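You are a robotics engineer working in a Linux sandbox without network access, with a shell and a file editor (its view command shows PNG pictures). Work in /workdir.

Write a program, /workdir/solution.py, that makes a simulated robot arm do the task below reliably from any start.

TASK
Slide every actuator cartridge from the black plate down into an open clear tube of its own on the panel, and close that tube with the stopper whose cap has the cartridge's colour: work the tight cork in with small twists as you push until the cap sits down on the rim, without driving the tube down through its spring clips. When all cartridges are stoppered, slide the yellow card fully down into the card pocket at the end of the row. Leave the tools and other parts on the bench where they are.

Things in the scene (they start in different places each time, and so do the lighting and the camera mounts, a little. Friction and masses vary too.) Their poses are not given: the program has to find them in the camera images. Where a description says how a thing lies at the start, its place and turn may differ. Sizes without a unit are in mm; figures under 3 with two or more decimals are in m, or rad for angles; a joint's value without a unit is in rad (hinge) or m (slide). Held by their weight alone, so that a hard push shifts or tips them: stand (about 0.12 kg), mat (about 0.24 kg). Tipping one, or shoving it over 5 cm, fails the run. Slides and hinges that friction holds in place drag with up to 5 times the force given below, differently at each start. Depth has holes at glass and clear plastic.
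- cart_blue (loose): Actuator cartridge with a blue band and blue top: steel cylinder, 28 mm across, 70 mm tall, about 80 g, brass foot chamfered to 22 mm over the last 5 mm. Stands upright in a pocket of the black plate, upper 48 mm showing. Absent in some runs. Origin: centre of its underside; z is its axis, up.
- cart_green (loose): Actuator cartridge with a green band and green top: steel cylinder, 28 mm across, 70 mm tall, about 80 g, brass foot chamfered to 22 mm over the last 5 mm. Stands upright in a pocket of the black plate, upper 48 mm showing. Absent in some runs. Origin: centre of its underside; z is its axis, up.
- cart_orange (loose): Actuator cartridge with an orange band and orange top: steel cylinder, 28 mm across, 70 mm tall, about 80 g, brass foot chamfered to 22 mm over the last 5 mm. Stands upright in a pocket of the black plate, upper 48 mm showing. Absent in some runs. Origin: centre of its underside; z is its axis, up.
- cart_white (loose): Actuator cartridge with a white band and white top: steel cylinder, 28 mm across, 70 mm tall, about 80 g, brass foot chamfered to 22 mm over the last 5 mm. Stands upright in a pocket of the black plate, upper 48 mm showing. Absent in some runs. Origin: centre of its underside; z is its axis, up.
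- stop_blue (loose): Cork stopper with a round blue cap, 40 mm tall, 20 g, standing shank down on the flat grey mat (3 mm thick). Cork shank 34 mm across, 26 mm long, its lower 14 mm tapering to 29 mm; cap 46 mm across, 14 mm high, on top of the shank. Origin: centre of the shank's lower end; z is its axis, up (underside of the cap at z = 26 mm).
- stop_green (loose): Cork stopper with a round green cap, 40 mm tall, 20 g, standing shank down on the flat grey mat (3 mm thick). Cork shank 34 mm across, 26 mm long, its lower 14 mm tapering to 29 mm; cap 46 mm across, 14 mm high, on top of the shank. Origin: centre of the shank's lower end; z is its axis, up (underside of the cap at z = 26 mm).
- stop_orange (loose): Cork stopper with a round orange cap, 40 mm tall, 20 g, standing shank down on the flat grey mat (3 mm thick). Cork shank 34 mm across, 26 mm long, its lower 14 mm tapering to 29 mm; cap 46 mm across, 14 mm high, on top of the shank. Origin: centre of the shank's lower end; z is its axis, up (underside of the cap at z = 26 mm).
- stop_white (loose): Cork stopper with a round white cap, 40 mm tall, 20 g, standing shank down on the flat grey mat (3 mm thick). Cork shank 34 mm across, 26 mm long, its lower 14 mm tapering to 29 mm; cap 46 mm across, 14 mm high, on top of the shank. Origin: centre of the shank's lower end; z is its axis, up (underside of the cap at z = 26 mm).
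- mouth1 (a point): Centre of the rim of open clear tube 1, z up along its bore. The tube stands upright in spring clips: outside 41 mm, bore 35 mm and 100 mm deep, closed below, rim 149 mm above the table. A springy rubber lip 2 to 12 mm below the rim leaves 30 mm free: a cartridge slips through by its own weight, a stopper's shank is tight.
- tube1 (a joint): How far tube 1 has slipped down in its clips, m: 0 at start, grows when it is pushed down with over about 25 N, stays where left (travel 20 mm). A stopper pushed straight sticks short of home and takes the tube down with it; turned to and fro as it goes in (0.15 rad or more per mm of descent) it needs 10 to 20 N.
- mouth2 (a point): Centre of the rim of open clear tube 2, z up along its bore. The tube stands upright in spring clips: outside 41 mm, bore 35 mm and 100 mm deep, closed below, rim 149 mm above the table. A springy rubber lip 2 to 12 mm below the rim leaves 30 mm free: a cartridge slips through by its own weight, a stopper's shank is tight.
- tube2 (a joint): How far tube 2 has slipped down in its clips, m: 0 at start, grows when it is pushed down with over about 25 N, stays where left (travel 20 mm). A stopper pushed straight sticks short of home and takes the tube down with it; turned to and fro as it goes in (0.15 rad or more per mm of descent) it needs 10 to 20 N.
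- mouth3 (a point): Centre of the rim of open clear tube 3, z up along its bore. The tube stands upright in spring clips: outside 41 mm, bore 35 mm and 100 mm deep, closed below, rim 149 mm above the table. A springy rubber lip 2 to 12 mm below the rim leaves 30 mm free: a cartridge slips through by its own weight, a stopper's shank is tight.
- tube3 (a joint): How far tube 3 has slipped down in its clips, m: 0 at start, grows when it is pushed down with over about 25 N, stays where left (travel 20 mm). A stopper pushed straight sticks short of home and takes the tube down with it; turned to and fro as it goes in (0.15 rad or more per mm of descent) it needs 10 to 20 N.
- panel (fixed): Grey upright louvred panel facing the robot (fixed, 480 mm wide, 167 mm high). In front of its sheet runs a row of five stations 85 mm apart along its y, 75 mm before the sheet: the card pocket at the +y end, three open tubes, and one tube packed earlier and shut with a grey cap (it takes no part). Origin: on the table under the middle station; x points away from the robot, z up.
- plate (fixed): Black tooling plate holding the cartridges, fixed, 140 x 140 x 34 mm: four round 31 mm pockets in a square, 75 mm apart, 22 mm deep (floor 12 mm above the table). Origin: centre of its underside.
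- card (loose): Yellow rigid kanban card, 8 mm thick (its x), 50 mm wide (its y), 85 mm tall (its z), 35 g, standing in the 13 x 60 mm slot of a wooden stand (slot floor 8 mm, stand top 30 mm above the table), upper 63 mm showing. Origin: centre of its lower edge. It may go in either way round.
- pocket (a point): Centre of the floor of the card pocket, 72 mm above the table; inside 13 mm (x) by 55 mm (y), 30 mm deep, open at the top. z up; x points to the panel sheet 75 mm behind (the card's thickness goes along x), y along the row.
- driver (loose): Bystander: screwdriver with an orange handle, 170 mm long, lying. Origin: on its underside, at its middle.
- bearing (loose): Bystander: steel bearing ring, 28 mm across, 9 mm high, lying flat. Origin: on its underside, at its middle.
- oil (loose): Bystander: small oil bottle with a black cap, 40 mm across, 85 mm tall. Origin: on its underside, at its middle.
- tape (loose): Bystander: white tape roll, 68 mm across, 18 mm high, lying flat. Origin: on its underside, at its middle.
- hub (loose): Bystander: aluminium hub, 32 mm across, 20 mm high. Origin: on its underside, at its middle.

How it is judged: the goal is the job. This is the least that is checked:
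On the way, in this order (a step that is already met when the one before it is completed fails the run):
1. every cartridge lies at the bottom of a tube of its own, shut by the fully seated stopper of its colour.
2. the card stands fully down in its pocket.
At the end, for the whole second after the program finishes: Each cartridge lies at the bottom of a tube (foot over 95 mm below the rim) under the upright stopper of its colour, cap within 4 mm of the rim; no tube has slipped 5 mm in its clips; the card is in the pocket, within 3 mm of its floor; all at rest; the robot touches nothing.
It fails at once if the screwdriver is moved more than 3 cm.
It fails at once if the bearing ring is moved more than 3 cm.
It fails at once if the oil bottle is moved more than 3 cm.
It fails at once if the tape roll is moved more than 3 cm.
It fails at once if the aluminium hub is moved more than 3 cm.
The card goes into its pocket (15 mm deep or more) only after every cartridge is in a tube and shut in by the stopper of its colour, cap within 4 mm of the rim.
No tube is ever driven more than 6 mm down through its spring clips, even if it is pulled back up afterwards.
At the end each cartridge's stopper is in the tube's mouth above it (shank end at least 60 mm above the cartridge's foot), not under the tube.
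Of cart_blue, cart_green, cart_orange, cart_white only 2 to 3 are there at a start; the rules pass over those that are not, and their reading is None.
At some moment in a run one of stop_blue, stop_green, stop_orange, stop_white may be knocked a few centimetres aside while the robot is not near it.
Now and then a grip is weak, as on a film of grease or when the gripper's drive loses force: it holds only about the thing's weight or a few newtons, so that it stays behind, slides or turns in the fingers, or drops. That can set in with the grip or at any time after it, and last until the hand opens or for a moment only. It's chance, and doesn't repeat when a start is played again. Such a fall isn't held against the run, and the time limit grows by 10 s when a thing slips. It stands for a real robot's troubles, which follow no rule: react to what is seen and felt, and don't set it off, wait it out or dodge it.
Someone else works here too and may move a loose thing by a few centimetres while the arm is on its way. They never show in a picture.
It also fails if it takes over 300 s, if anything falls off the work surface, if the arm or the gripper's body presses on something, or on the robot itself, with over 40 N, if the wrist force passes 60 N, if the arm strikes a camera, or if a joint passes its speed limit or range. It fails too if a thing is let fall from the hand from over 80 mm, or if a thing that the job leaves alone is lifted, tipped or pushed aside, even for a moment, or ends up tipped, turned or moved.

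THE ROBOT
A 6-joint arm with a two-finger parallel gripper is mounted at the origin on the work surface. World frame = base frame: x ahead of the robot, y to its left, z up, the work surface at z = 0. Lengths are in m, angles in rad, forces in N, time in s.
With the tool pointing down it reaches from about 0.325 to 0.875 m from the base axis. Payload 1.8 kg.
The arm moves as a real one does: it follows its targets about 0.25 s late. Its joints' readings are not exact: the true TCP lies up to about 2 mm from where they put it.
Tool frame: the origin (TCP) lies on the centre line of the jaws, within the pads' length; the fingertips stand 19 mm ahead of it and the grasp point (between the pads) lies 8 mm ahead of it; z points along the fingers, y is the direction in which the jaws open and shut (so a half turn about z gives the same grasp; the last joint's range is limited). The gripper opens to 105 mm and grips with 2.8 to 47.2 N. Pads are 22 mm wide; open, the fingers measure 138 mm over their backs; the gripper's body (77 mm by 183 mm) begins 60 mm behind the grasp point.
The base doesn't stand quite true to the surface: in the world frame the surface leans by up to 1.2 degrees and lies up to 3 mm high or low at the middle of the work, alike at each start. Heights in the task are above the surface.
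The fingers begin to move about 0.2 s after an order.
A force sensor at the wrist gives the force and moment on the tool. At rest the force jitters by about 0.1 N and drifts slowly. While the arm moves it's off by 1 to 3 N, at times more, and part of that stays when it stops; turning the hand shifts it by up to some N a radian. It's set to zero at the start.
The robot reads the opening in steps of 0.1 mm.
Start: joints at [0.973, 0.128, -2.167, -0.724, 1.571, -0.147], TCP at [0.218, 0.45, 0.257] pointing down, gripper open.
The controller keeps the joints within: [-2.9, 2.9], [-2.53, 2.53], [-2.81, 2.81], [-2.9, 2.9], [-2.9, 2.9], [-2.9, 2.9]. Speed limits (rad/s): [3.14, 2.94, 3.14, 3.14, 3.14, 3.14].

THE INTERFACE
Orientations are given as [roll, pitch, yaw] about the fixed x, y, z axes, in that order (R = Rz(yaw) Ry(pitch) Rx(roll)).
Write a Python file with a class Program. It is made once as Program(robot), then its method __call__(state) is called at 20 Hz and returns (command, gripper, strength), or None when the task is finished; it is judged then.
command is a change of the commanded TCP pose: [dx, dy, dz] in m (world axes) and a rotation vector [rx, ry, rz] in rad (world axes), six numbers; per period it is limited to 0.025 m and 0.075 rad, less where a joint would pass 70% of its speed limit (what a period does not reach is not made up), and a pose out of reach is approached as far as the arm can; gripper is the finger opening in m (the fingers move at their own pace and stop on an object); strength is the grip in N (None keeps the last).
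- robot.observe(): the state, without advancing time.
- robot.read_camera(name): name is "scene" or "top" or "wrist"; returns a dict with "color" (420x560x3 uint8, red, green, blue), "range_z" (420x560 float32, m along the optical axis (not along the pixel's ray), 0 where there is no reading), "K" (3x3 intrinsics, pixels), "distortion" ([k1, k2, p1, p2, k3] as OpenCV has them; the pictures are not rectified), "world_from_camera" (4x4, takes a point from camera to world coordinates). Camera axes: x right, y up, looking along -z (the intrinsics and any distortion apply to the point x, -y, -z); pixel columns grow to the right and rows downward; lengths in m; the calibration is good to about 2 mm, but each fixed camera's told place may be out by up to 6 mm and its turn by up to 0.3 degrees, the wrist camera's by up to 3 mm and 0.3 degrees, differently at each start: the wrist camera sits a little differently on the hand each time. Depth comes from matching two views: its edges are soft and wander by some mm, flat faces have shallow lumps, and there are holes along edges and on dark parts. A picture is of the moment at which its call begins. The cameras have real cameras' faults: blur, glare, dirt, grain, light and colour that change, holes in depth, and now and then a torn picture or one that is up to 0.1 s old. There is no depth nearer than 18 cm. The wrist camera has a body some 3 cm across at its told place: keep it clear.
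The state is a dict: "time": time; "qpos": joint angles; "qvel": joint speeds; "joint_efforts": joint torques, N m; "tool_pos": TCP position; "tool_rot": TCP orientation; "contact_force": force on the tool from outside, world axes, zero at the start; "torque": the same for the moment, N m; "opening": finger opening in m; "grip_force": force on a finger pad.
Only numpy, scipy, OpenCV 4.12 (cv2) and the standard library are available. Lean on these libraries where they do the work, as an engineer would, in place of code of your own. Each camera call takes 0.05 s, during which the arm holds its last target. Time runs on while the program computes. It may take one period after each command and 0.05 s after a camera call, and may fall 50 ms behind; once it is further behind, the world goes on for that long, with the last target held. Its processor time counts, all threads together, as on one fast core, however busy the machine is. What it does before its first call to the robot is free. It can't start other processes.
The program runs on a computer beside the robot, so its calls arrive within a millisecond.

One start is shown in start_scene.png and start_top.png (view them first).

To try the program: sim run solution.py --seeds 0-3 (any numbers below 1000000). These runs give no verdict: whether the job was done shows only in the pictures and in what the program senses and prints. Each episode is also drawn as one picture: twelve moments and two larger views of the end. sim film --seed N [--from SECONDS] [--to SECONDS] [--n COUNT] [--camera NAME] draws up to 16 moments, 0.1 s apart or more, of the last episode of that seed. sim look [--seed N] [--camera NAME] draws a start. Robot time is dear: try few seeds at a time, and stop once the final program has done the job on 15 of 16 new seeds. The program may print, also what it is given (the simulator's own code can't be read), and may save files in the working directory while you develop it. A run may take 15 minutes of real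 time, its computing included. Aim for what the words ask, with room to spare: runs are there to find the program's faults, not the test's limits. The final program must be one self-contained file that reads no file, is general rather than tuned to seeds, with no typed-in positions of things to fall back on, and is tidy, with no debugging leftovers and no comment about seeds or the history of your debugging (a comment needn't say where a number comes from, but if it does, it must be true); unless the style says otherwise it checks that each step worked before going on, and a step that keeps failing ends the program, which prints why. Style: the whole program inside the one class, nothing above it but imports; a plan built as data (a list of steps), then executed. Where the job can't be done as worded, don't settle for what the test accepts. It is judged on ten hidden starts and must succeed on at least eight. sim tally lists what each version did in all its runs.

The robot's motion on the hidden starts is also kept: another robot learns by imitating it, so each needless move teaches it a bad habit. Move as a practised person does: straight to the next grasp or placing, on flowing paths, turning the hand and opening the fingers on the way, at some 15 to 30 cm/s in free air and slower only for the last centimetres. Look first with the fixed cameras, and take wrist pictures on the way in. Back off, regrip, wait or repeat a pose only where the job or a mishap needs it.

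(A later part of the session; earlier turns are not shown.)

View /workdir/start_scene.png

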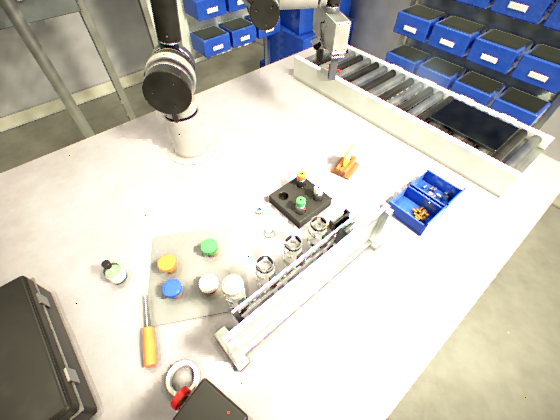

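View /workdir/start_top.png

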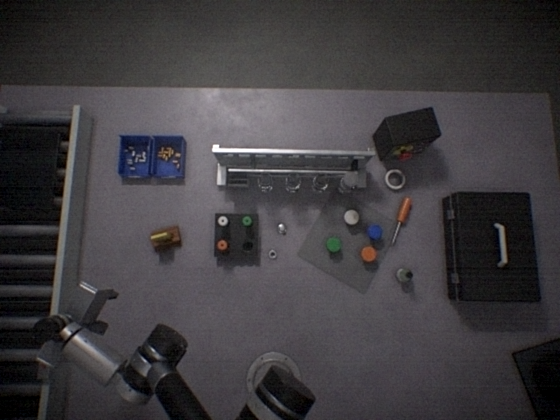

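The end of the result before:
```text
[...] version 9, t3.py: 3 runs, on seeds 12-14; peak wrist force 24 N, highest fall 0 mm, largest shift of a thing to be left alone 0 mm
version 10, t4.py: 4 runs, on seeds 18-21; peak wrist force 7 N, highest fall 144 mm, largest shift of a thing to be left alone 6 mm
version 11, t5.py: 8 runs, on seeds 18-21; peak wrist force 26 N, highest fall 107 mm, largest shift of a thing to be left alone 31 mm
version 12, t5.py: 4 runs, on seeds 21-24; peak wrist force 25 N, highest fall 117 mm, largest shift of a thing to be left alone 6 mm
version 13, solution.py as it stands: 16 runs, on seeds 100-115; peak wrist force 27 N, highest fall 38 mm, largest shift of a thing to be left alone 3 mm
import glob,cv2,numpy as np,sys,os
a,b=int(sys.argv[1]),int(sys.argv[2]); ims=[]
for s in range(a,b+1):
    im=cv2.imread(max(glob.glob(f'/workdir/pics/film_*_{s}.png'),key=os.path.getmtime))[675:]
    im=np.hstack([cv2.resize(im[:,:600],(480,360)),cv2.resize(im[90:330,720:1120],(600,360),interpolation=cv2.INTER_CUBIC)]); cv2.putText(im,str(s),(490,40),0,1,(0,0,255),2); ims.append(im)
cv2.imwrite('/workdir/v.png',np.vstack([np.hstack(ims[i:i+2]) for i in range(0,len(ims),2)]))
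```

```bash
cd /workdir && sim --help 2>&1 | head -30; sim tally --help 2>&1 | head; sim film --seed 114 --from 0 --to 56 --n 2 --camera scene; sim film --seed 115 --from 0 --to 54 --n 2 --camera scene; ls -t pics | head -5
```

```bash
cd /workdir && cat solution.py | sed -n 1,420p
```

```text
usage: sim [-h] {run,look,film,tally} ...

positional arguments:
  {run,look,film,tally}

options:
  -h, --help            show this help message and exit
usage: sim tally [-h] [program]

positional arguments:
  program

options:
  -h, --help  show this help message and exit
picture: /workdir/pics/part_0_114.png
picture: /workdir/pics/part_1_115.png
part_1_115.png
part_0_114.png
film_92_115.png
film_92_114.png
film_92_113.png
```

```text
import itertools
from collections import deque
from types import SimpleNamespace

import cv2
import numpy as np
from scipy.ndimage import maximum_filter
from scipy.optimize import least_squares, linear_sum_assignment
from scipy.spatial import cKDTree
from scipy.spatial.transform import Rotation


class Program:
    """Loads each cartridge into a tube, corks the tube, then files the card.

    Poses are kept in the bench frame: the world frame levelled to the work surface.
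    A loose thing is described by the centre of its top face and its axis.
    Actions are generators that yield once per control period.
    """

    class Mishap(Exception):
        """A step went wrong."""

    UP = np.array([0.0, 0.0, 1.0])

    # Per kind of thing: size, top height at the start, depth of the grasp point
    # under the top, gripped width, finger opening and grip force.
    KINDS = {
        "cartridge": dict(radius=0.014, length=0.070, rest=0.082, bite=0.006, width=0.028, gape=0.056, force=35.0),
        "stopper": dict(radius=0.023, length=0.040, rest=0.043, bite=0.005, width=0.046, gape=0.066, force=47.0),
        "card": dict(radius=0.025, length=0.085, rest=0.093, bite=0.010, width=0.008, gape=0.044, force=30.0),
    }
    # The round things as stacked cylinders: (radius, from, to), measured down from the top.
    SOLIDS = {"cartridge": [(0.014, 0.0, 0.070)],
              "stopper": [(0.023, 0.0, 0.014), (0.017, 0.014, 0.030), (0.0155, 0.030, 0.040)]}
    # Directions in white-balanced log-chroma space.
    HUES = {"blue": (-0.57, -0.22, 0.79), "green": (-0.58, 0.79, -0.21), "orange": (0.76, -0.11, -0.65)}
    YELLOW = (0.44, 0.38, -0.82)
    COLOURS = ("blue", "green", "orange", "white")

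    # The panel. Stations are numbered along its y: tubes -2 to 1, then the pocket.
    PITCH, TUBES, POCKET = 0.085, (-2, -1, 0, 1), 2
    RIM, TUBE_RADIUS, BORE_DEPTH, CAP_HEIGHT, SHANK = 0.149, 0.0205, 0.100, 0.014, 0.026
    POCKET_FLOOR, POCKET_DEPTH = 0.072, 0.030

    # The hand, measured from the TCP.
    GRASP_POINT, FINGERTIP, PAD_HALF, FINGER_THICKNESS = 0.008, 0.019, 0.011, 0.0163

    # The part of the bench that the fixed cameras search: its centre and half its side.
    WORK_CENTRE, WORK_REACH = (0.45, 0.0), 0.6

    PERIOD = 0.05
    CRUISE, ACCEL, SPIN = 0.25, 0.7, 1.1    # free motion: m/s, m/s^2, rad/s
    PUSH_LIMIT, SEAT_PUSH = 21.0, 17.0      # N on a stopper; the tube slips at about 25 N
    BEND = 0.00024                          # m the arm bends outwards per N of downward push
    SLACK, GIVE = 1.0, 0.0009               # sideways load ignored (N), and yielded to (m/s per N)
    ATTEMPTS = 4

    def __init__(self, robot):
        self.robot = robot
        self.state = robot.observe()
        self.rays = {}
        self.forces = deque(maxlen=4)
        self.held = None
        self.skew = np.zeros(3)
        self.job = self.run()
        self.dt = self.PERIOD

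    def __call__(self, state):
        self.dt = float(np.clip(state["time"] - self.state["time"], self.PERIOD, 2 * self.PERIOD))
        self.state = state
        self.forces.append(state["contact_force"])
        return next(self.job, None)

    # ------------------------------------------------------------------ the plan

    def run(self):
        try:
            self.survey_until_clear()
            for step in self.make_plan():
                yield from self.execute(*step)
            yield from self.pause(0.4)
            print("Done.")
        except self.Mishap as why:
            print(f"Stopped: {why}")

    def make_plan(self):
        """A list of (action, thing, station), with the order and tubes that need the least travel."""
        def travel(plan):
            stops = [self.tcp()[0]]
            for _, thing, station in plan:
                stops += [thing.top, self.station(station)]
            return np.linalg.norm(np.diff(stops, axis=0)[:, :2], axis=1).sum()

        plans = []
        free = [k for k in self.TUBES if k not in self.corked]
        for order in itertools.permutations(self.cartridges):
            for tubes in itertools.permutations(free, len(order)):
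                plan = []
                for cartridge, tube in zip(order, tubes):
                    plan.append((self.load_cartridge, cartridge, tube))
                    plan.append((self.cork_tube, self.stoppers[cartridge.colour], tube))
                plans.append(plan + [(self.file_card, self.card, self.POCKET)])
        return min(plans, key=travel)

    def execute(self, action, thing, station):
        """Does one step, and tries it again from wherever a mishap leaves the thing."""
        for attempt in range(1, self.ATTEMPTS + 1):
            try:
                if not (thing.lost and (yield from self.search(thing, station))):
                    yield from action(thing, station)
                break
            except self.Mishap as why:
                print(f"{self.state['time']:.1f} s, {thing.name}, try {attempt}: {why}")
        else:
            raise self.Mishap(f"the step with the {thing.name} failed {self.ATTEMPTS} times")
        self.loose = [other for other in self.loose if other is not thing]
        if thing.kind == "stopper":
            self.corked.add(station)

    def load_cartridge(self, thing, station):
        yield from self.pick(thing)
        yield from self.carry(thing, station)
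        # As deep as the fingers allow, so that it has only a short way to drop.
        gripped = self.rot.apply(self.top_in_hand - [0, 0, self.GRASP_POINT])[2] + self.overhang(self.rot)
        yield from self.slide_in(thing, station, thing.length - gripped - 0.004)
        yield from self.release(thing)
        yield from self.withdraw(thing, station)

    def cork_tube(self, thing, station):
        yield from self.pick(thing)
        yield from self.carry(thing, station)
        if self.lean(self.rot) > 0.3:
            # Too slanted a hold to twist with: stand the stopper in the mouth and grip it anew.
            yield from self.slide_in(thing, station, 0.012)
            yield from self.release(thing)
            yield from self.pick(thing)
        yield from self.twist_in(thing, station)
        yield from self.release(thing)
        yield from self.withdraw(thing, station)

    def file_card(self, thing, station):
        yield from self.pick(thing)
        yield from self.carry(thing, station)
        yield from self.slide_in(thing, station, self.POCKET_DEPTH, floor=True)
        yield from self.release(thing)
        yield from self.withdraw(thing, station)

    def fault(self, view, thing, station):
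        """What a wrist picture shows to be wrong with the thing's place in the station, or None."""
        mouth = self.station(station)
        heights = view.points[np.linalg.norm(view.points[:, :2] - mouth[:2], axis=1) < 0.014, 2] - mouth[2]
        proud = heights[(heights > 0.004) & (heights < 0.09)]
        if thing.kind == "cartridge":
            self.sight_row(view)
            if len(proud) < 200:
                at_bottom = np.sum(np.abs(heights + self.BORE_DEPTH - thing.length) < 0.006) > 100
                return None if at_bottom or not thing.lost else "it is not in the tube"
        seen = self.sight(view, thing, np.r_[mouth[:2], mouth[2] + np.percentile(proud, 80)], 0.02) if len(proud) > 50 else None
        thing.lost = seen is None
        if thing.lost:
            return "it is not seen in its place"
        thing.top, thing.axis = seen.top, seen.axis
        home = {"cartridge": 0.0, "stopper": self.CAP_HEIGHT, "card": thing.length - self.POCKET_DEPTH}[thing.kind]
        gap = thing.top[2] - mouth[2] - home
        if gap > (0.002 if thing.kind == "stopper" else 0.004):
            return f"it stands {gap * 1000:.1f} mm too high"
        return None

    # ------------------------------------------------------------------ handling

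    def pick(self, thing, straight=False):
        """Goes to the thing, homing in with the wrist camera, and grips it."""
        if self.held is thing:
            return
        self.gape, self.strength = thing.gape, thing.force
        expected, lying = thing.top.copy(), self.lies(thing)
        # A lying thing has just been measured from above, and the fingers would hide it on the way in.
        grip = SimpleNamespace(rot=self.choose_grasp(thing, straight), planned_at=expected, last=None, sure=lying)
        thing.lost = True
        if grip.rot is None:
            raise self.Mishap("the hand cannot get at it")

        def goal(back=0.0):
            return self.grasp_point(thing, grip.rot) - grip.rot.apply([0, 0, self.GRASP_POINT + back])

        def to_go():
            """The way left to the grasp, across the tool's axis and along it."""
            offset = grip.rot.inv().apply(goal() - self.tcp()[0])
            return np.hypot(*offset[:2]), offset[2]

        def home_in():
            across, along = to_go()
            if across < 0.035 and 0.058 < along < 0.17 and not grip.sure:
                seen = self.sight(self.look("wrist"), thing, thing.top, 0.12)
                if seen and grip.last and np.linalg.norm(seen.top - grip.last.top) < 0.002:
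                    thing.top, thing.axis = (seen.top + grip.last.top) / 2, seen.axis
                    thing.heading, thing.chroma = seen.heading, seen.chroma
                    grip.sure = along < 0.115
                    if thing.kind == "card" or np.linalg.norm(thing.top - grip.planned_at) > 0.012:
                        grip.rot, grip.planned_at = self.choose_grasp(thing), thing.top
                        if grip.rot is None:
                            raise self.Mishap("the hand cannot get at it")
                grip.last = seen or grip.last
            turned = (grip.rot * self.tcp()[1].inv()).magnitude() < 0.1
            return grip.sure and turned and to_go()[0] < 0.012 and self.state["opening"] > thing.gape - 0.004

        def arrived():
            if self.load()[2] > 9.0:
                self.pos, self.vel = self.tcp()[0] + 0.005 * self.UP, np.zeros(3)
                raise self.Mishap("a finger landed on something")
            return to_go()[1] < 0.006

        hover = np.clip(self.pos[2] - goal()[2], 0.08, 0.15)
        lead_in = [(np.r_[goal(0.09)[:2], self.pos[2]], self.CRUISE, 0.02), (goal(0.09), self.CRUISE, 0.02)]

        def approach():
            return (lead_in if lying else [(goal(hover), self.CRUISE, 0.045)]) + [(goal(0.066), 0.17, 0.0)]

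        if not (yield from self.glide(approach, lambda: grip.rot, until=home_in, patience=0.8)):
            raise self.Mishap("it is not where it was seen")
        if not self.skew.any() and np.linalg.norm(thing.top - expected) < 0.02:
            self.remove_skew(thing, expected)
        self.tare()
        yield from self.glide(lambda: [(goal(0.022), 0.15, 0.005), (goal(), 0.08, 0.0)], lambda: grip.rot,
                              until=arrived, patience=1.0)
        yield from self.close_on(thing)

    def close_on(self, thing):
        self.gape = 0.0
        openings, deadline = deque([1.0] * 3, maxlen=3), self.state["time"] + 2.0
        while (self.state["opening"] > thing.gape - 0.004 or np.ptp(openings) > 0.0003) and self.state["time"] < deadline:
            yield self.advance(np.zeros(3))
            openings.append(self.state["opening"])
        if abs(self.state["opening"] - thing.width) > 0.004:
            raise self.Mishap(f"the fingers closed to {self.state['opening'] * 1000:.0f} mm")
        # The jaws centre and square the thing in their own direction.
        pos, rot = self.tcp()
        self.held, self.picked_at, thing.lost = thing, thing.top, False
        self.top_in_hand = rot.inv().apply(thing.top - pos) * [1, 0, 1]
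        self.axis_in_hand = self.unit(rot.inv().apply(thing.axis) * [1, 0, 1])

    def grasp_point(self, thing, rot):
        """Where the pads go: near the top, and high enough to keep them off the bench."""
        raised = max(self.overhang(rot) + 0.003 - thing.radius, 0.0) if self.lies(thing) else 0.0
        return thing.top - thing.bite * thing.axis + raised * self.UP

    def choose_grasp(self, thing, straight=False):
        """The least turned and leaned attitude in which the hand comes in clear of everything else, or None."""
        yaw_now = self.rot.as_euler("xyz")[2]
        bearing = np.arctan2(thing.axis[1], thing.axis[0])
        if thing.kind == "card":
            options = [(abs(yaw - yaw_now) / 4 + abs(lean) * 3, yaw, lean)
                       for yaw in (thing.heading + np.pi / 2, thing.heading - np.pi / 2) for lean in (0, 0.25, -0.25)]
        elif straight:
            options = [(abs(yaw - yaw_now) + lean * 9, yaw, lean)
                       for yaw in (bearing, self.wrap(bearing + np.pi)) for lean in (0, 0.3)]
        elif self.lies(thing):
            # Lean over its top end by about half its tilt; leaning back by the rest stands it up.
            options = [(abs(less), bearing, less - np.arccos(thing.axis[2]) / 2) for less in (0, 0.15, -0.16)]
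        else:
            options = [(abs(turn) + lean * 5, self.row_heading + turn, lean)
                       for turn in np.arange(-6, 7) * 0.25 for lean in (0, 0.2, 0.35, 0.5)]
        obstacles = self.obstacles(thing)
        most_room, best = (0.003 if self.lies(thing) else -0.002), None
        for _, yaw, lean in sorted(options):
            room = self.room_for_hand(thing, yaw, lean, obstacles) if abs(yaw - yaw_now) < 3.0 else -np.inf
            if room > most_room:
                most_room, best = room, Rotation.from_euler("xyz", [np.pi, -lean, yaw])
            if room > 0.009:
                break
        return best

    def room_for_hand(self, thing, yaw, lean, obstacles):
        """The clearance of the open hand as it comes in along its axis; -inf if the arm cannot take the pose."""
        rot = Rotation.from_euler("xyz", [np.pi, -lean, yaw])
        grasp = self.grasp_point(thing, rot)
        wrist = grasp - rot.apply([0, 0, 0.33])
        last_joint = np.arctan2(wrist[1], wrist[0]) - 0.2 - yaw
        if abs(last_joint) > 2.6 or lean and not 0.33 < np.hypot(*wrist[:2]) < 0.86:
            return -np.inf
        # Boxes (centre, half size, front z) round the fingers, the gripper's body, the wrist and the camera.
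        finger_y = (thing.gape + self.FINGER_THICKNESS) / 2
        boxes = [((0, side * finger_y), (self.PAD_HALF, self.FINGER_THICKNESS / 2), self.FINGERTIP) for side in (-1, 1)]
        boxes += [((0, 0), (0.039, 0.092), self.GRASP_POINT - 0.060), ((0, 0), (0.055, 0.055), -0.16),
                  (self.camera_mount[:2], (0.017, 0.017), self.camera_mount[2] + 0.017)]
        local = rot.inv().apply(obstacles[:, :3] - grasp) + [0, 0, self.GRASP_POINT]
        room = 1.0
        for centre, half, front in boxes:
            gaps = np.c_[np.abs(local[:, :2] - centre) - half, local[:, 2] - front]
            distance = np.linalg.norm(np.maximum(gaps, 0), axis=1) + np.minimum(gaps.max(axis=1), 0)
            room = min(room, np.min(distance - obstacles[:, 3], initial=1.0))
        return room

    def obstacles(self, target):
        """Spheres (x, y, z, radius) on whatever stands on the bench round the target."""
        angles = np.linspace(0, 2 * np.pi, 20, endpoint=False)
        ring = np.c_[np.cos(angles), np.sin(angles), 0 * angles]
        points = []
        for k in self.TUBES:
            if np.linalg.norm(self.station(k)[:2] - target.top[:2]) > self.TUBE_RADIUS:
                height = self.RIM + self.CAP_HEIGHT * (k in self.corked)
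                points += [ring * 0.025 + [*self.station(k)[:2], z] for z in np.linspace(0.05, height, 8)]
        for thing in self.loose:
            if thing.name != target.name:
                points += [ring * thing.radius + thing.top - thing.axis * down for down in (0, 0.012)]
        points = np.vstack(points + [target.surroundings])
        spheres = np.vstack([np.c_[points, np.zeros(len(points))], self.clutter])
        support = target.top[2] - target.radius if self.lies(target) else 0.0
        return spheres[(np.linalg.norm(spheres[:, :2] - target.top[:2], axis=1) < 0.28) & (spheres[:, 2] > support + 0.007)]

    def carry(self, thing, station):
        """Lifts the held thing and brings its foot to just above the station.

        On the way the wrist camera checks how the thing hangs and sights the row.
        """
        if self.is_in(thing, station):
            return
        start, pictures = self.pos.copy(), []
        rot = self.placing_attitude(thing, self.rot)

        def foot_offset():
            return self.placing_attitude(thing, rot).apply(self.top_in_hand) - thing.length * self.UP

        def route():
            offset = foot_offset()
            goal = self.station(station) - offset
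            height = self.RIM + 0.040 - offset[2]
            above = np.r_[goal[:2], height]
            legs = [(start + 0.024 * self.UP, 0.13, 0.004)]
            if thing.kind == "card" or start[2] > 0.14:
                legs.append((np.r_[start[:2], height], self.CRUISE, 0.06))
            else:
                # Clear the bench things first, then reach full height short of the tubes.
                before = -self.to_row(start)[0]
                if before > 0.075:
                    gate = above + (start - above) * 0.075 / before
                else:
                    gate = start + self.from_row([before - 0.075, 0]) - self.row_origin
                legs += [(np.r_[start[:2], 0.112 - offset[2]], self.CRUISE, 0.04),
                         (np.r_[gate[:2], height], self.CRUISE, 0.035)]
            if not self.row_marks:
                return legs + [(above, self.CRUISE, 0.0)]
            return legs + [(above, self.CRUISE, 0.022), (goal + 0.016 * self.UP, 0.12, 0.002),
                           (goal + 0.002 * self.UP, 0.05, 0.0)]

        def watch():
            self.check_grip()
            offset = self.station(station) - thing.top + thing.length * self.UP
            if thing.kind != "stopper" and np.hypot(*offset[:2]) < 0.07 and offset[2] < -0.02 and len(pictures) < 3:
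                view = self.look("wrist")
                self.sight_hold(view, thing)
                if view and (thing.kind == "card" or self.sight_row(view) or len(self.row_marks) > 5):
                    pictures.append(view)
            return np.linalg.norm(self.station(station) - foot_offset() - self.pos) < 0.005 and np.hypot(*offset[:2]) < 0.006

        yield from self.glide(route, lambda: self.placing_attitude(thing, rot), until=watch, patience=1.0, turning=(2, 3))
        if not self.row_marks:
            raise self.Mishap("the wrist camera does not see the tubes")

    def placing_attitude(self, thing, rot):
        """The attitude nearest to rot that holds the thing upright and suits the row."""
        upright = Rotation.align_vectors([self.UP], [rot.apply(self.axis_in_hand)])[0] * rot
        jaw = upright.apply([0, 1, 0])
        turn = self.wrap(np.arctan2(jaw[0], -jaw[1]) - self.row_heading)
        wanted = np.copysign(np.pi / 2, turn) if thing.kind == "card" else np.clip(turn, -0.5, 0.5)
        return Rotation.from_rotvec(self.UP * (wanted - turn)) * upright

    def slide_in(self, thing, station, depth, floor=False):
        """Lowers the held thing into the station, to the depth or until it meets the floor.

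        If its foot lands on the rim, it is lifted clear, looked at and tried a little to one side:
        the way its chamfer pushes, or else in a fixed pattern.
        """
        nudge = best = np.zeros(3)
        nudges = iter(0.002 * np.array([(0, 0, 0), (1, 0, 0), (-1, 0, 0), (0, 1, 0), (0, -1, 0), (2, 0, 0), (-2, 0, 0)]))
        self.tare()
        deadline = self.state["time"] + 25.0
        while self.state["time"] < deadline:
            self.check_grip()
            load, miss = self.load(), self.station(station) + nudge - thing.top + thing.length * self.UP
            sunk, lag = miss[2], self.tcp()[0][2] - self.pos[2]
            stopped = load[2] > (3.0 if floor and sunk > depth - 0.004 else 7.0)
            if stopped and sunk > depth * 0.55 or sunk > depth + (0.008 if floor else -0.003):
                self.pos[2] += max(lag - 0.001, 0) if stopped else 0
                return
            if stopped:
                blind = next(nudges, None)
                if blind is None:
                    break
                # Part of the sideways load comes from the arm bending outwards, not from the rim.
                felt = (load + 0.3 * load[2] * self.unit(self.station(station) * [1, 1, 0])) * [1, 1, 0]
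                if np.linalg.norm(felt) > 1.8 and not floor:
                    nudge = best = (nudge - miss) * [1, 1, 0] + 0.002 * self.unit(felt)
                else:
                    nudge = best + blind
                self.pos[2] += lag
                clear = self.pos + (max(sunk, 0) + 0.008) * self.UP
                yield from self.glide(lambda: [(clear, 0.06, 0.0)], lambda: self.rot, patience=0.3)
                self.sight_hold(self.look("wrist"), thing)
                rot = self.placing_attitude(thing, self.rot)
                clear = self.station(station) + nudge + (thing.length + 0.006) * self.UP - rot.apply(self.top_in_hand)
                yield from self.glide(lambda: [(clear, 0.06, 0.0)], lambda: rot, patience=0.3)
                continue
            ahead = sunk + lag
            speed = 0.025 if sunk < 0.002 or floor and ahead > depth - 0.006 else 0.08
            if sunk < 0 and ahead > -0.001 and np.hypot(*miss[:2]) > 0.002:
                speed = 0.005
            if not floor:
                speed = min(speed, max(depth + 0.001 - ahead, 0) / self.dt)
            yield self.advance(np.r_[self.centring(miss, load), -speed])
        raise self.Mishap("it will not slide in")

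    def twist_in(self, thing, station):
        """Works the held stopper home, turning it to and fro under a limited push."""
        base, upright = self.rot, self.placing_attitude(thing, self.rot)
        # A leaning hand must swing its wrist round the tube, which the arm follows well only slowly.
        pace = 1.0 if self.lean(upright) < 0.1 else 0.55
        swing, rate, speed = 0.42 * np.sqrt(pace), 1.4 * pace, 0.005 * pace
        righting = (upright * base.inv()).as_rotvec()
```

View /workdir/pics/part_0_114.png

View /workdir/pics/film_92_114.png

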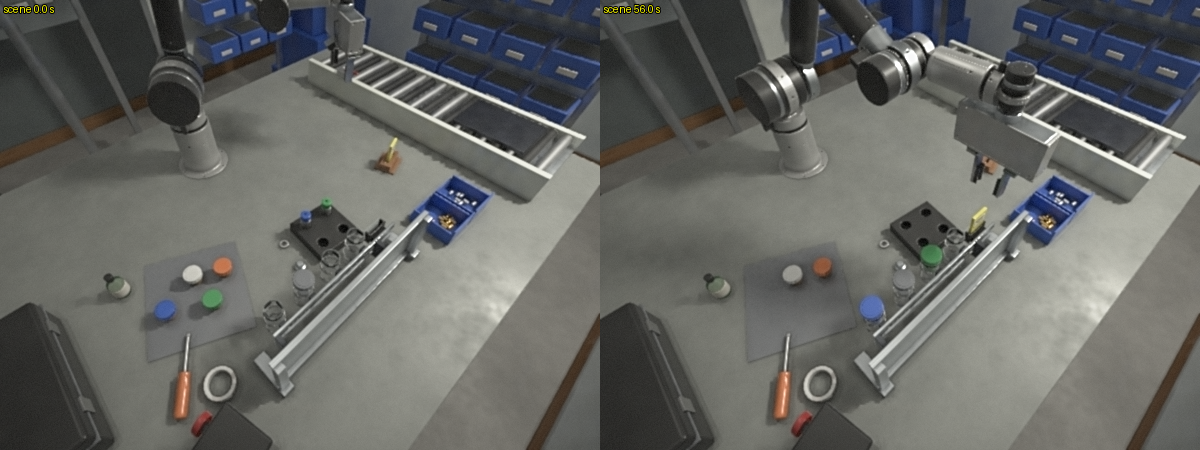

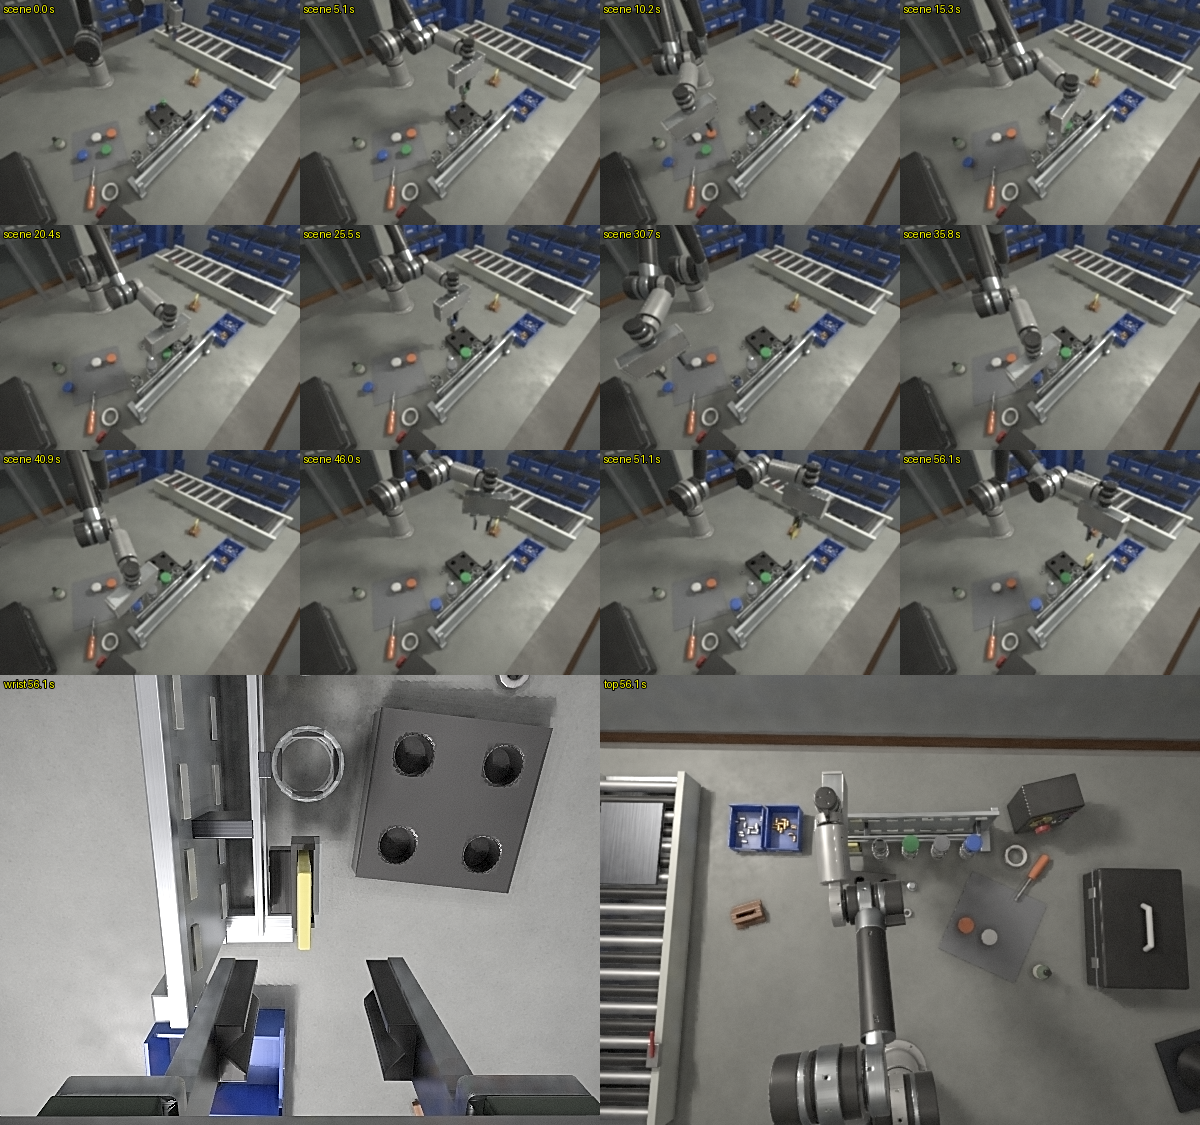

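```bash
cd /workdir && cat t1.py | head -30; for s in $(seq 100 115); do sim film --seed $s --from 0 --to 300 --n 2 --camera top; done
cat > cmp.py <<'E'
import glob,cv2,numpy as np,os
ims=[]
for s in range(100,116):
    im=cv2.imread(max(glob.glob(f'pics/part_*_{s}.png'),key=os.path.getmtime))
    a,b=[cv2.cvtColor(x,cv2.COLOR_BGR2GRAY).astype(np.float32) for x in (im[:,:600],im[:,600:1200])]
    hp=lambda x:np.log(cv2.GaussianBlur(x,(0,0),0.8)+10)-np.log(cv2.GaussianBlur(x,(0,0),8)+10)
    d=np.clip(128+500*(hp(b)-hp(a)),0,255).astype(np.uint8)[100:360,90:500]
    d=cv2.resize(d,None,fx=1.3,fy=1.3); cv2.putText(d,str(s),(5,25),0,0.8,255,2); ims.append(d)
cv2.imwrite('v.png',np.vstack([np.hstack(ims[i:i+4]) for i in range(0,16,4)]))
E
python3 cmp.py
```

```text
import sys; sys.path.insert(0,'/workdir')
import dev, numpy as np
from scipy.spatial.transform import Rotation
class Program(dev.Program):
    ATTEMPTS=1
    def make_plan(s):
        p=super().make_plan(); return [(p[0][0],p[0][1],p[-2][2]),p[-1]]
    def choose_grasp(s,t):
        if t.kind=='card': return Rotation.from_euler('xyz',[np.pi,0,t.heading-np.pi/2])
        return super().choose_grasp(t)
    def slide_in(s,t,k,*a,**kw):
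        if t.kind=='card':
            yield from s.pause(.5); s.look('wrist')
        yield from super().slide_in(t,k,*a,**kw)
picture: /workdir/pics/part_2_100.png
picture: /workdir/pics/part_3_101.png
picture: /workdir/pics/part_4_102.png
picture: /workdir/pics/part_5_103.png
picture: /workdir/pics/part_6_104.png
picture: /workdir/pics/part_7_105.png
picture: /workdir/pics/part_8_106.png
picture: /workdir/pics/part_9_107.png
picture: /workdir/pics/part_10_108.png
picture: /workdir/pics/part_11_109.png
picture: /workdir/pics/part_12_110.png
picture: /workdir/pics/part_13_111.png
picture: /workdir/pics/part_14_112.png
picture: /workdir/pics/part_15_113.png
picture: /workdir/pics/part_16_114.png
picture: /workdir/pics/part_17_115.png
```

View /workdir/v.png

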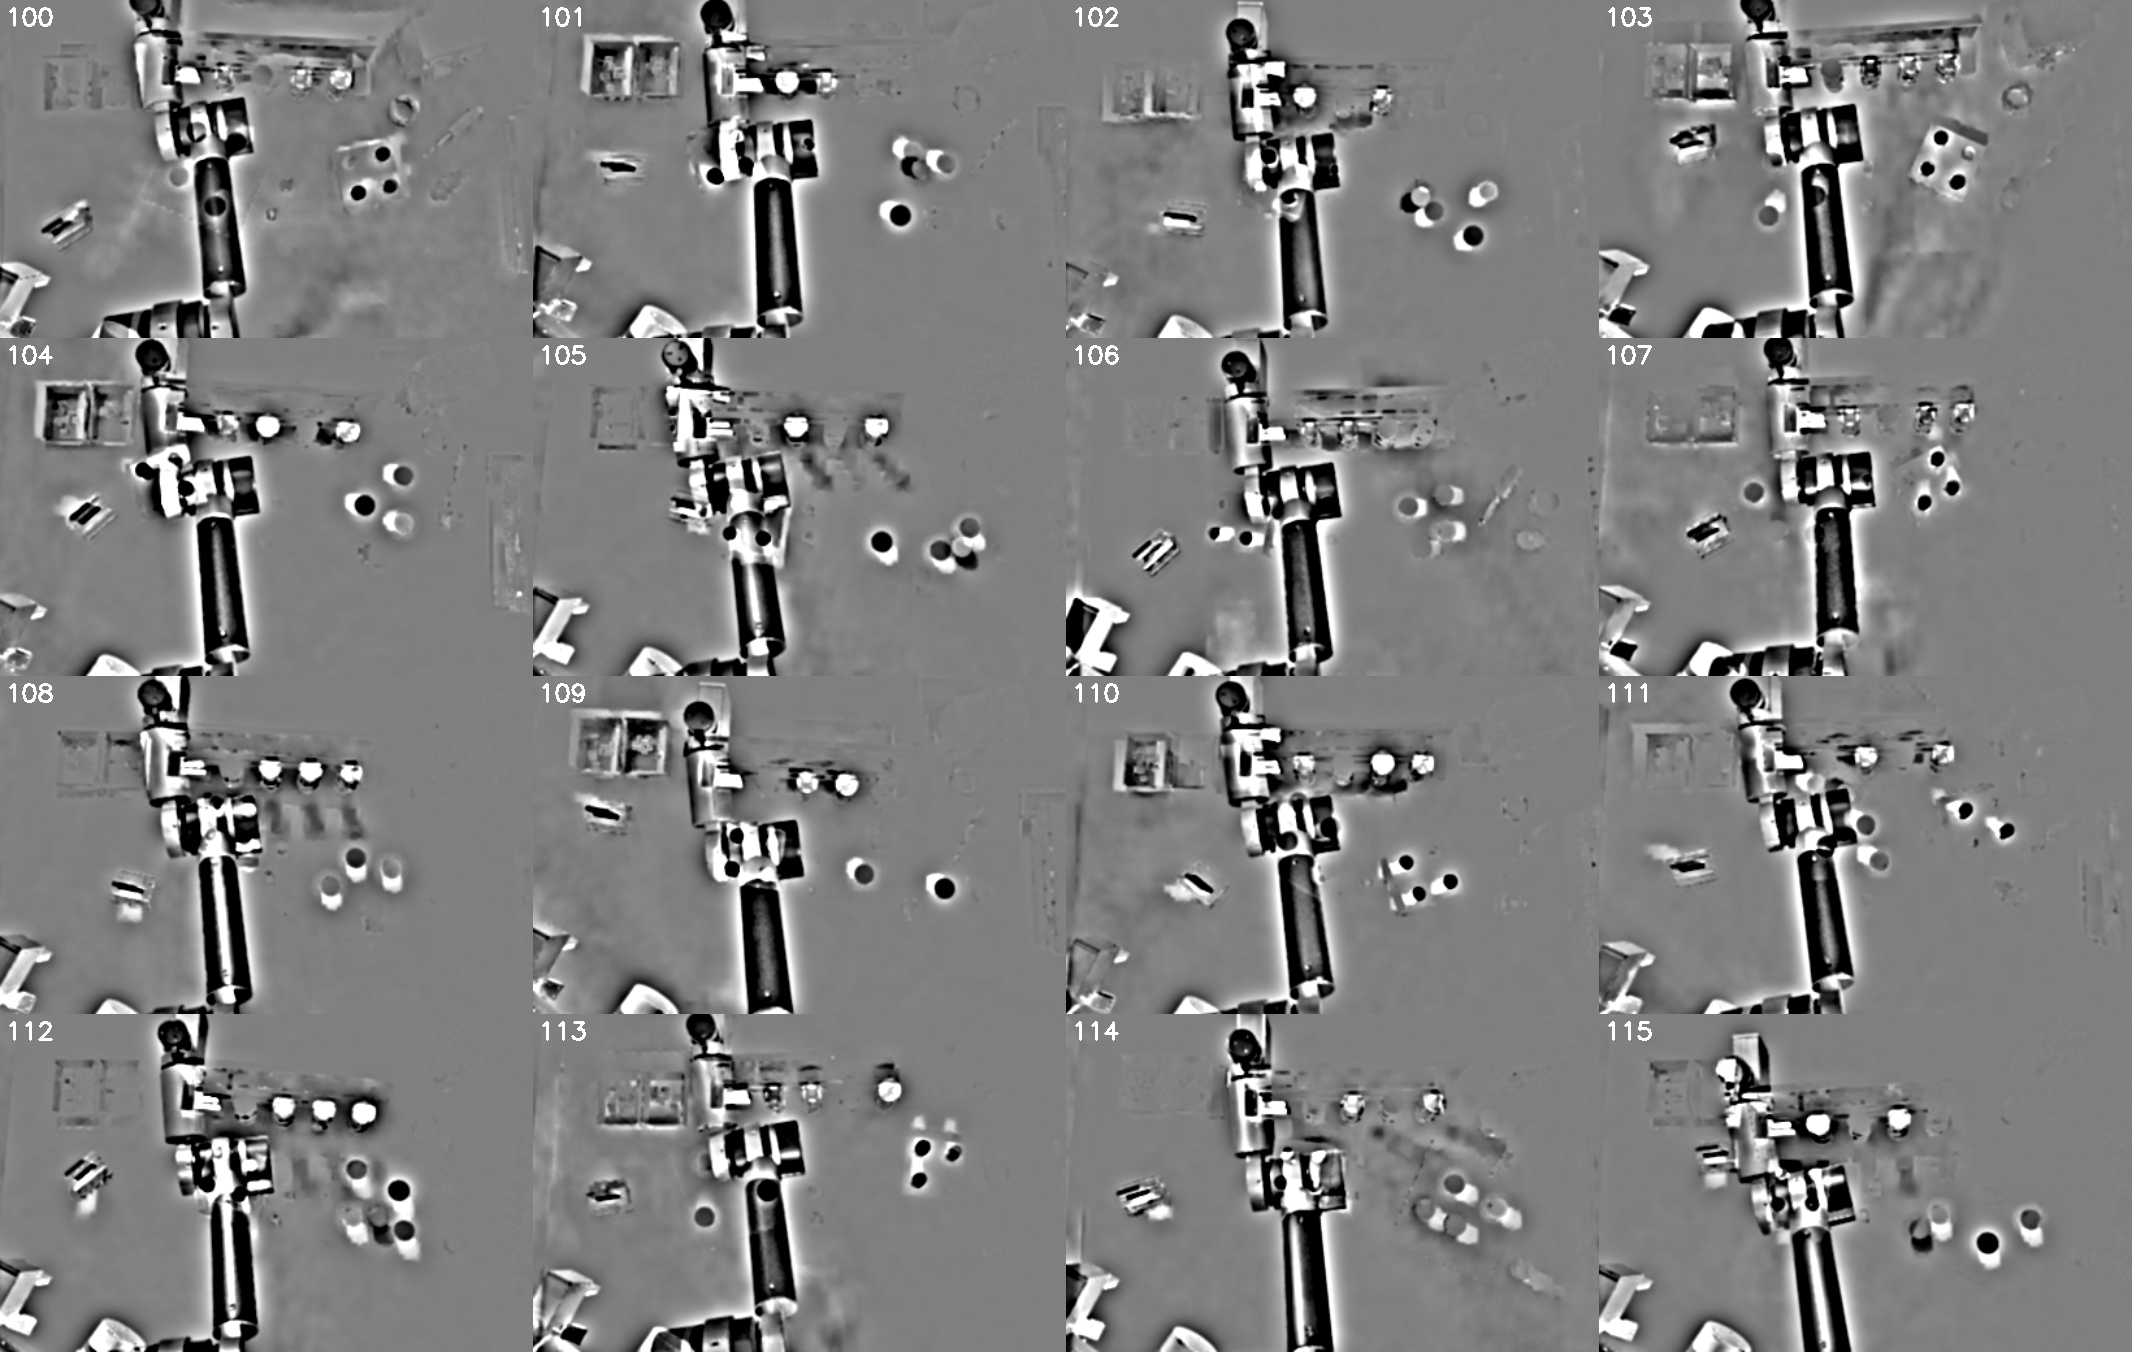

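```bash
cd /workdir && for s in 18 19 20 21; do sim film --seed $s --from 0 --to 300 --n 2 --camera top >/dev/null; done
python3 - <<'E'
import glob,cv2,numpy as np,os
ims=[]
for s in (18,19,20,21):
    im=cv2.imread(max(glob.glob(f'pics/part_*_{s}.png'),key=os.path.getmtime))
    d=np.hstack([im[100:380,90:520],im[100:380,690:1120]]); d=cv2.resize(d,None,fx=1.25,fy=1.25); cv2.putText(d,str(s),(5,25),0,0.8,(0,0,255),2); ims.append(d)
cv2.imwrite('v.png',np.vstack([np.hstack(ims[:2]),np.hstack(ims[2:])]))
E
grep -nEi "seed|debug|open\(|np\.(load|save)|imwrite|imread|todo" solution.py; grep -n "print(" solution.py; grep -nE "^[a-zA-Z]" solution.py; wc -l solution.py
```

View /workdir/v.png

```text
83:            print("Done.")
85:            print(f"Stopped: {why}")
114:                print(f"{self.state['time']:.1f} s, {thing.name}, try {attempt}: {why}")
660:                print(f"Survey, try {attempt}: {why}")
1:import itertools
2:from collections import deque
3:from types import SimpleNamespace
5:import cv2
6:import numpy as np
7:from scipy.ndimage import maximum_filter
8:from scipy.optimize import least_squares, linear_sum_assignment
9:from scipy.spatial import cKDTree
10:from scipy.spatial.transform import Rotation
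13:class Program:
1214 solution.py
```

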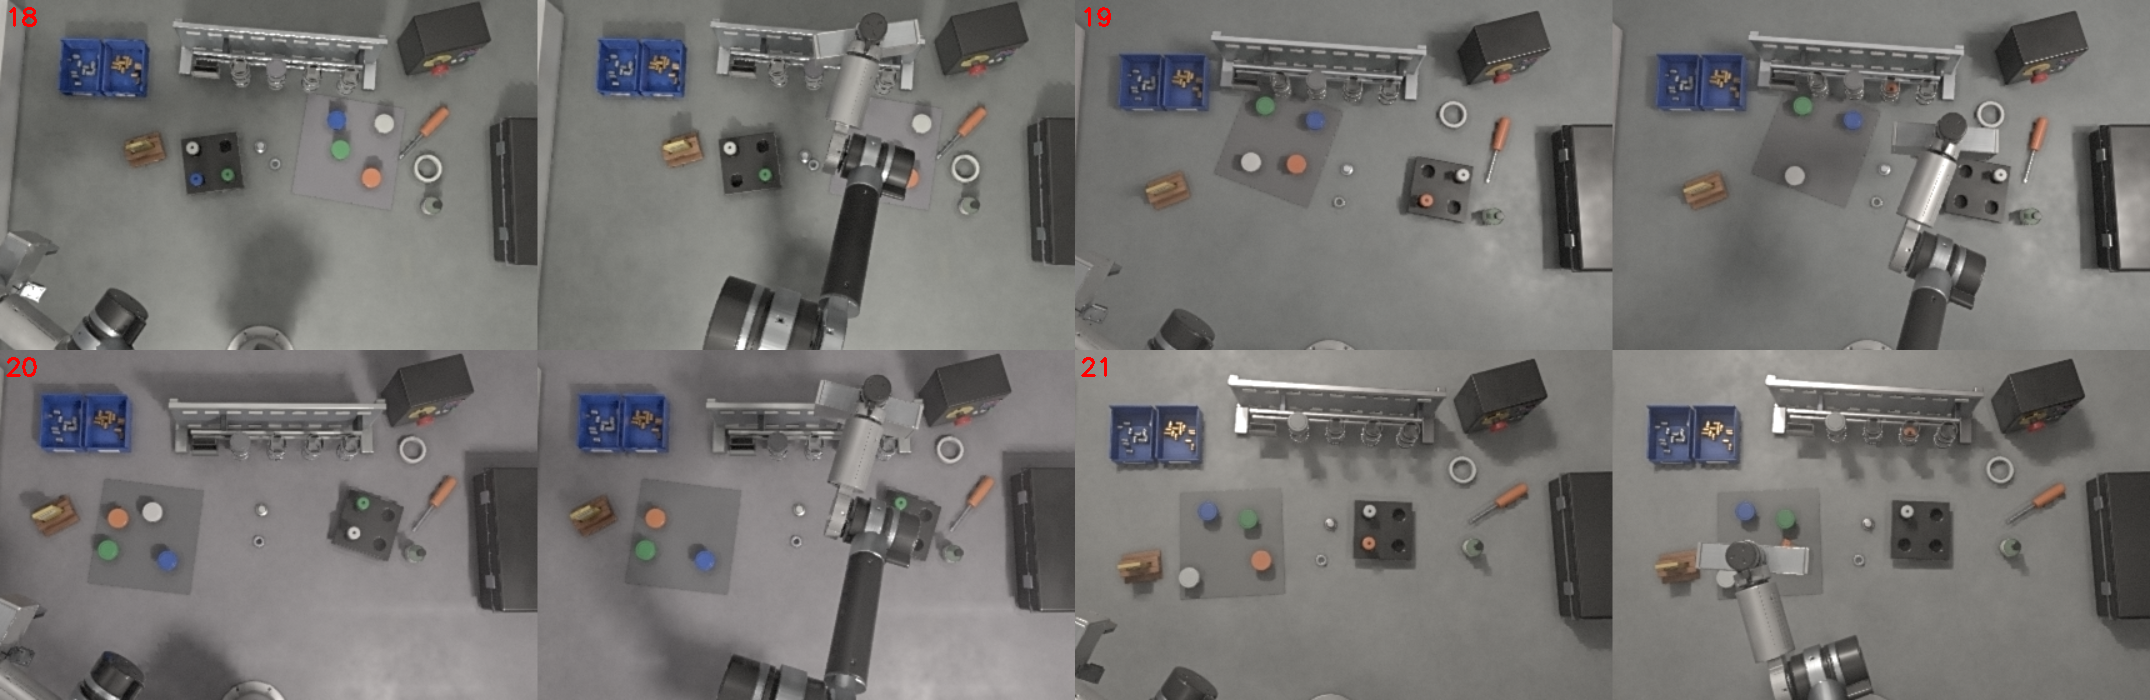

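```bash
cd /workdir && sim film --seed 18 --from 3 --to 18 --n 16 --camera scene | tee o.txt; cp $(awk '{print $2}' o.txt) v.png
```

View /workdir/v.png

```text
picture: /workdir/pics/part_22_18.png
```

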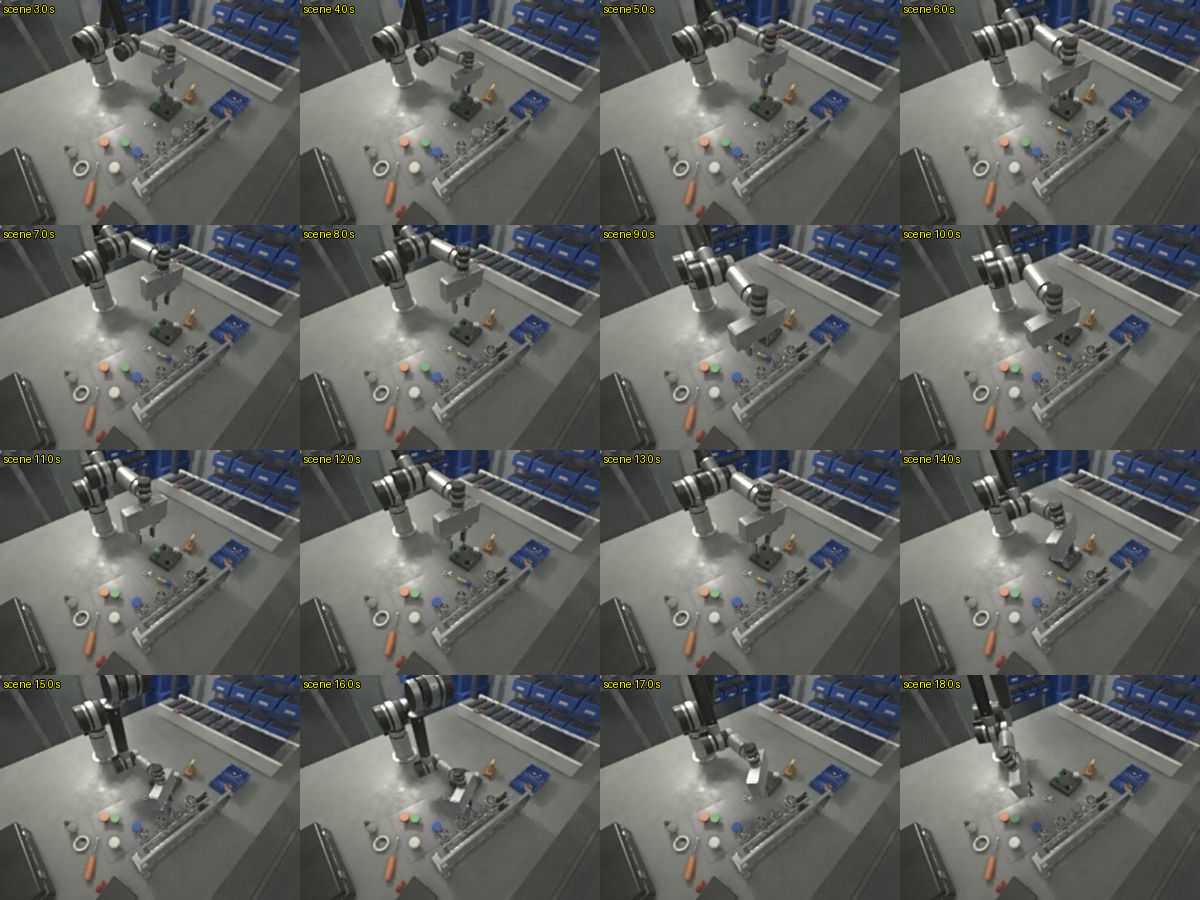

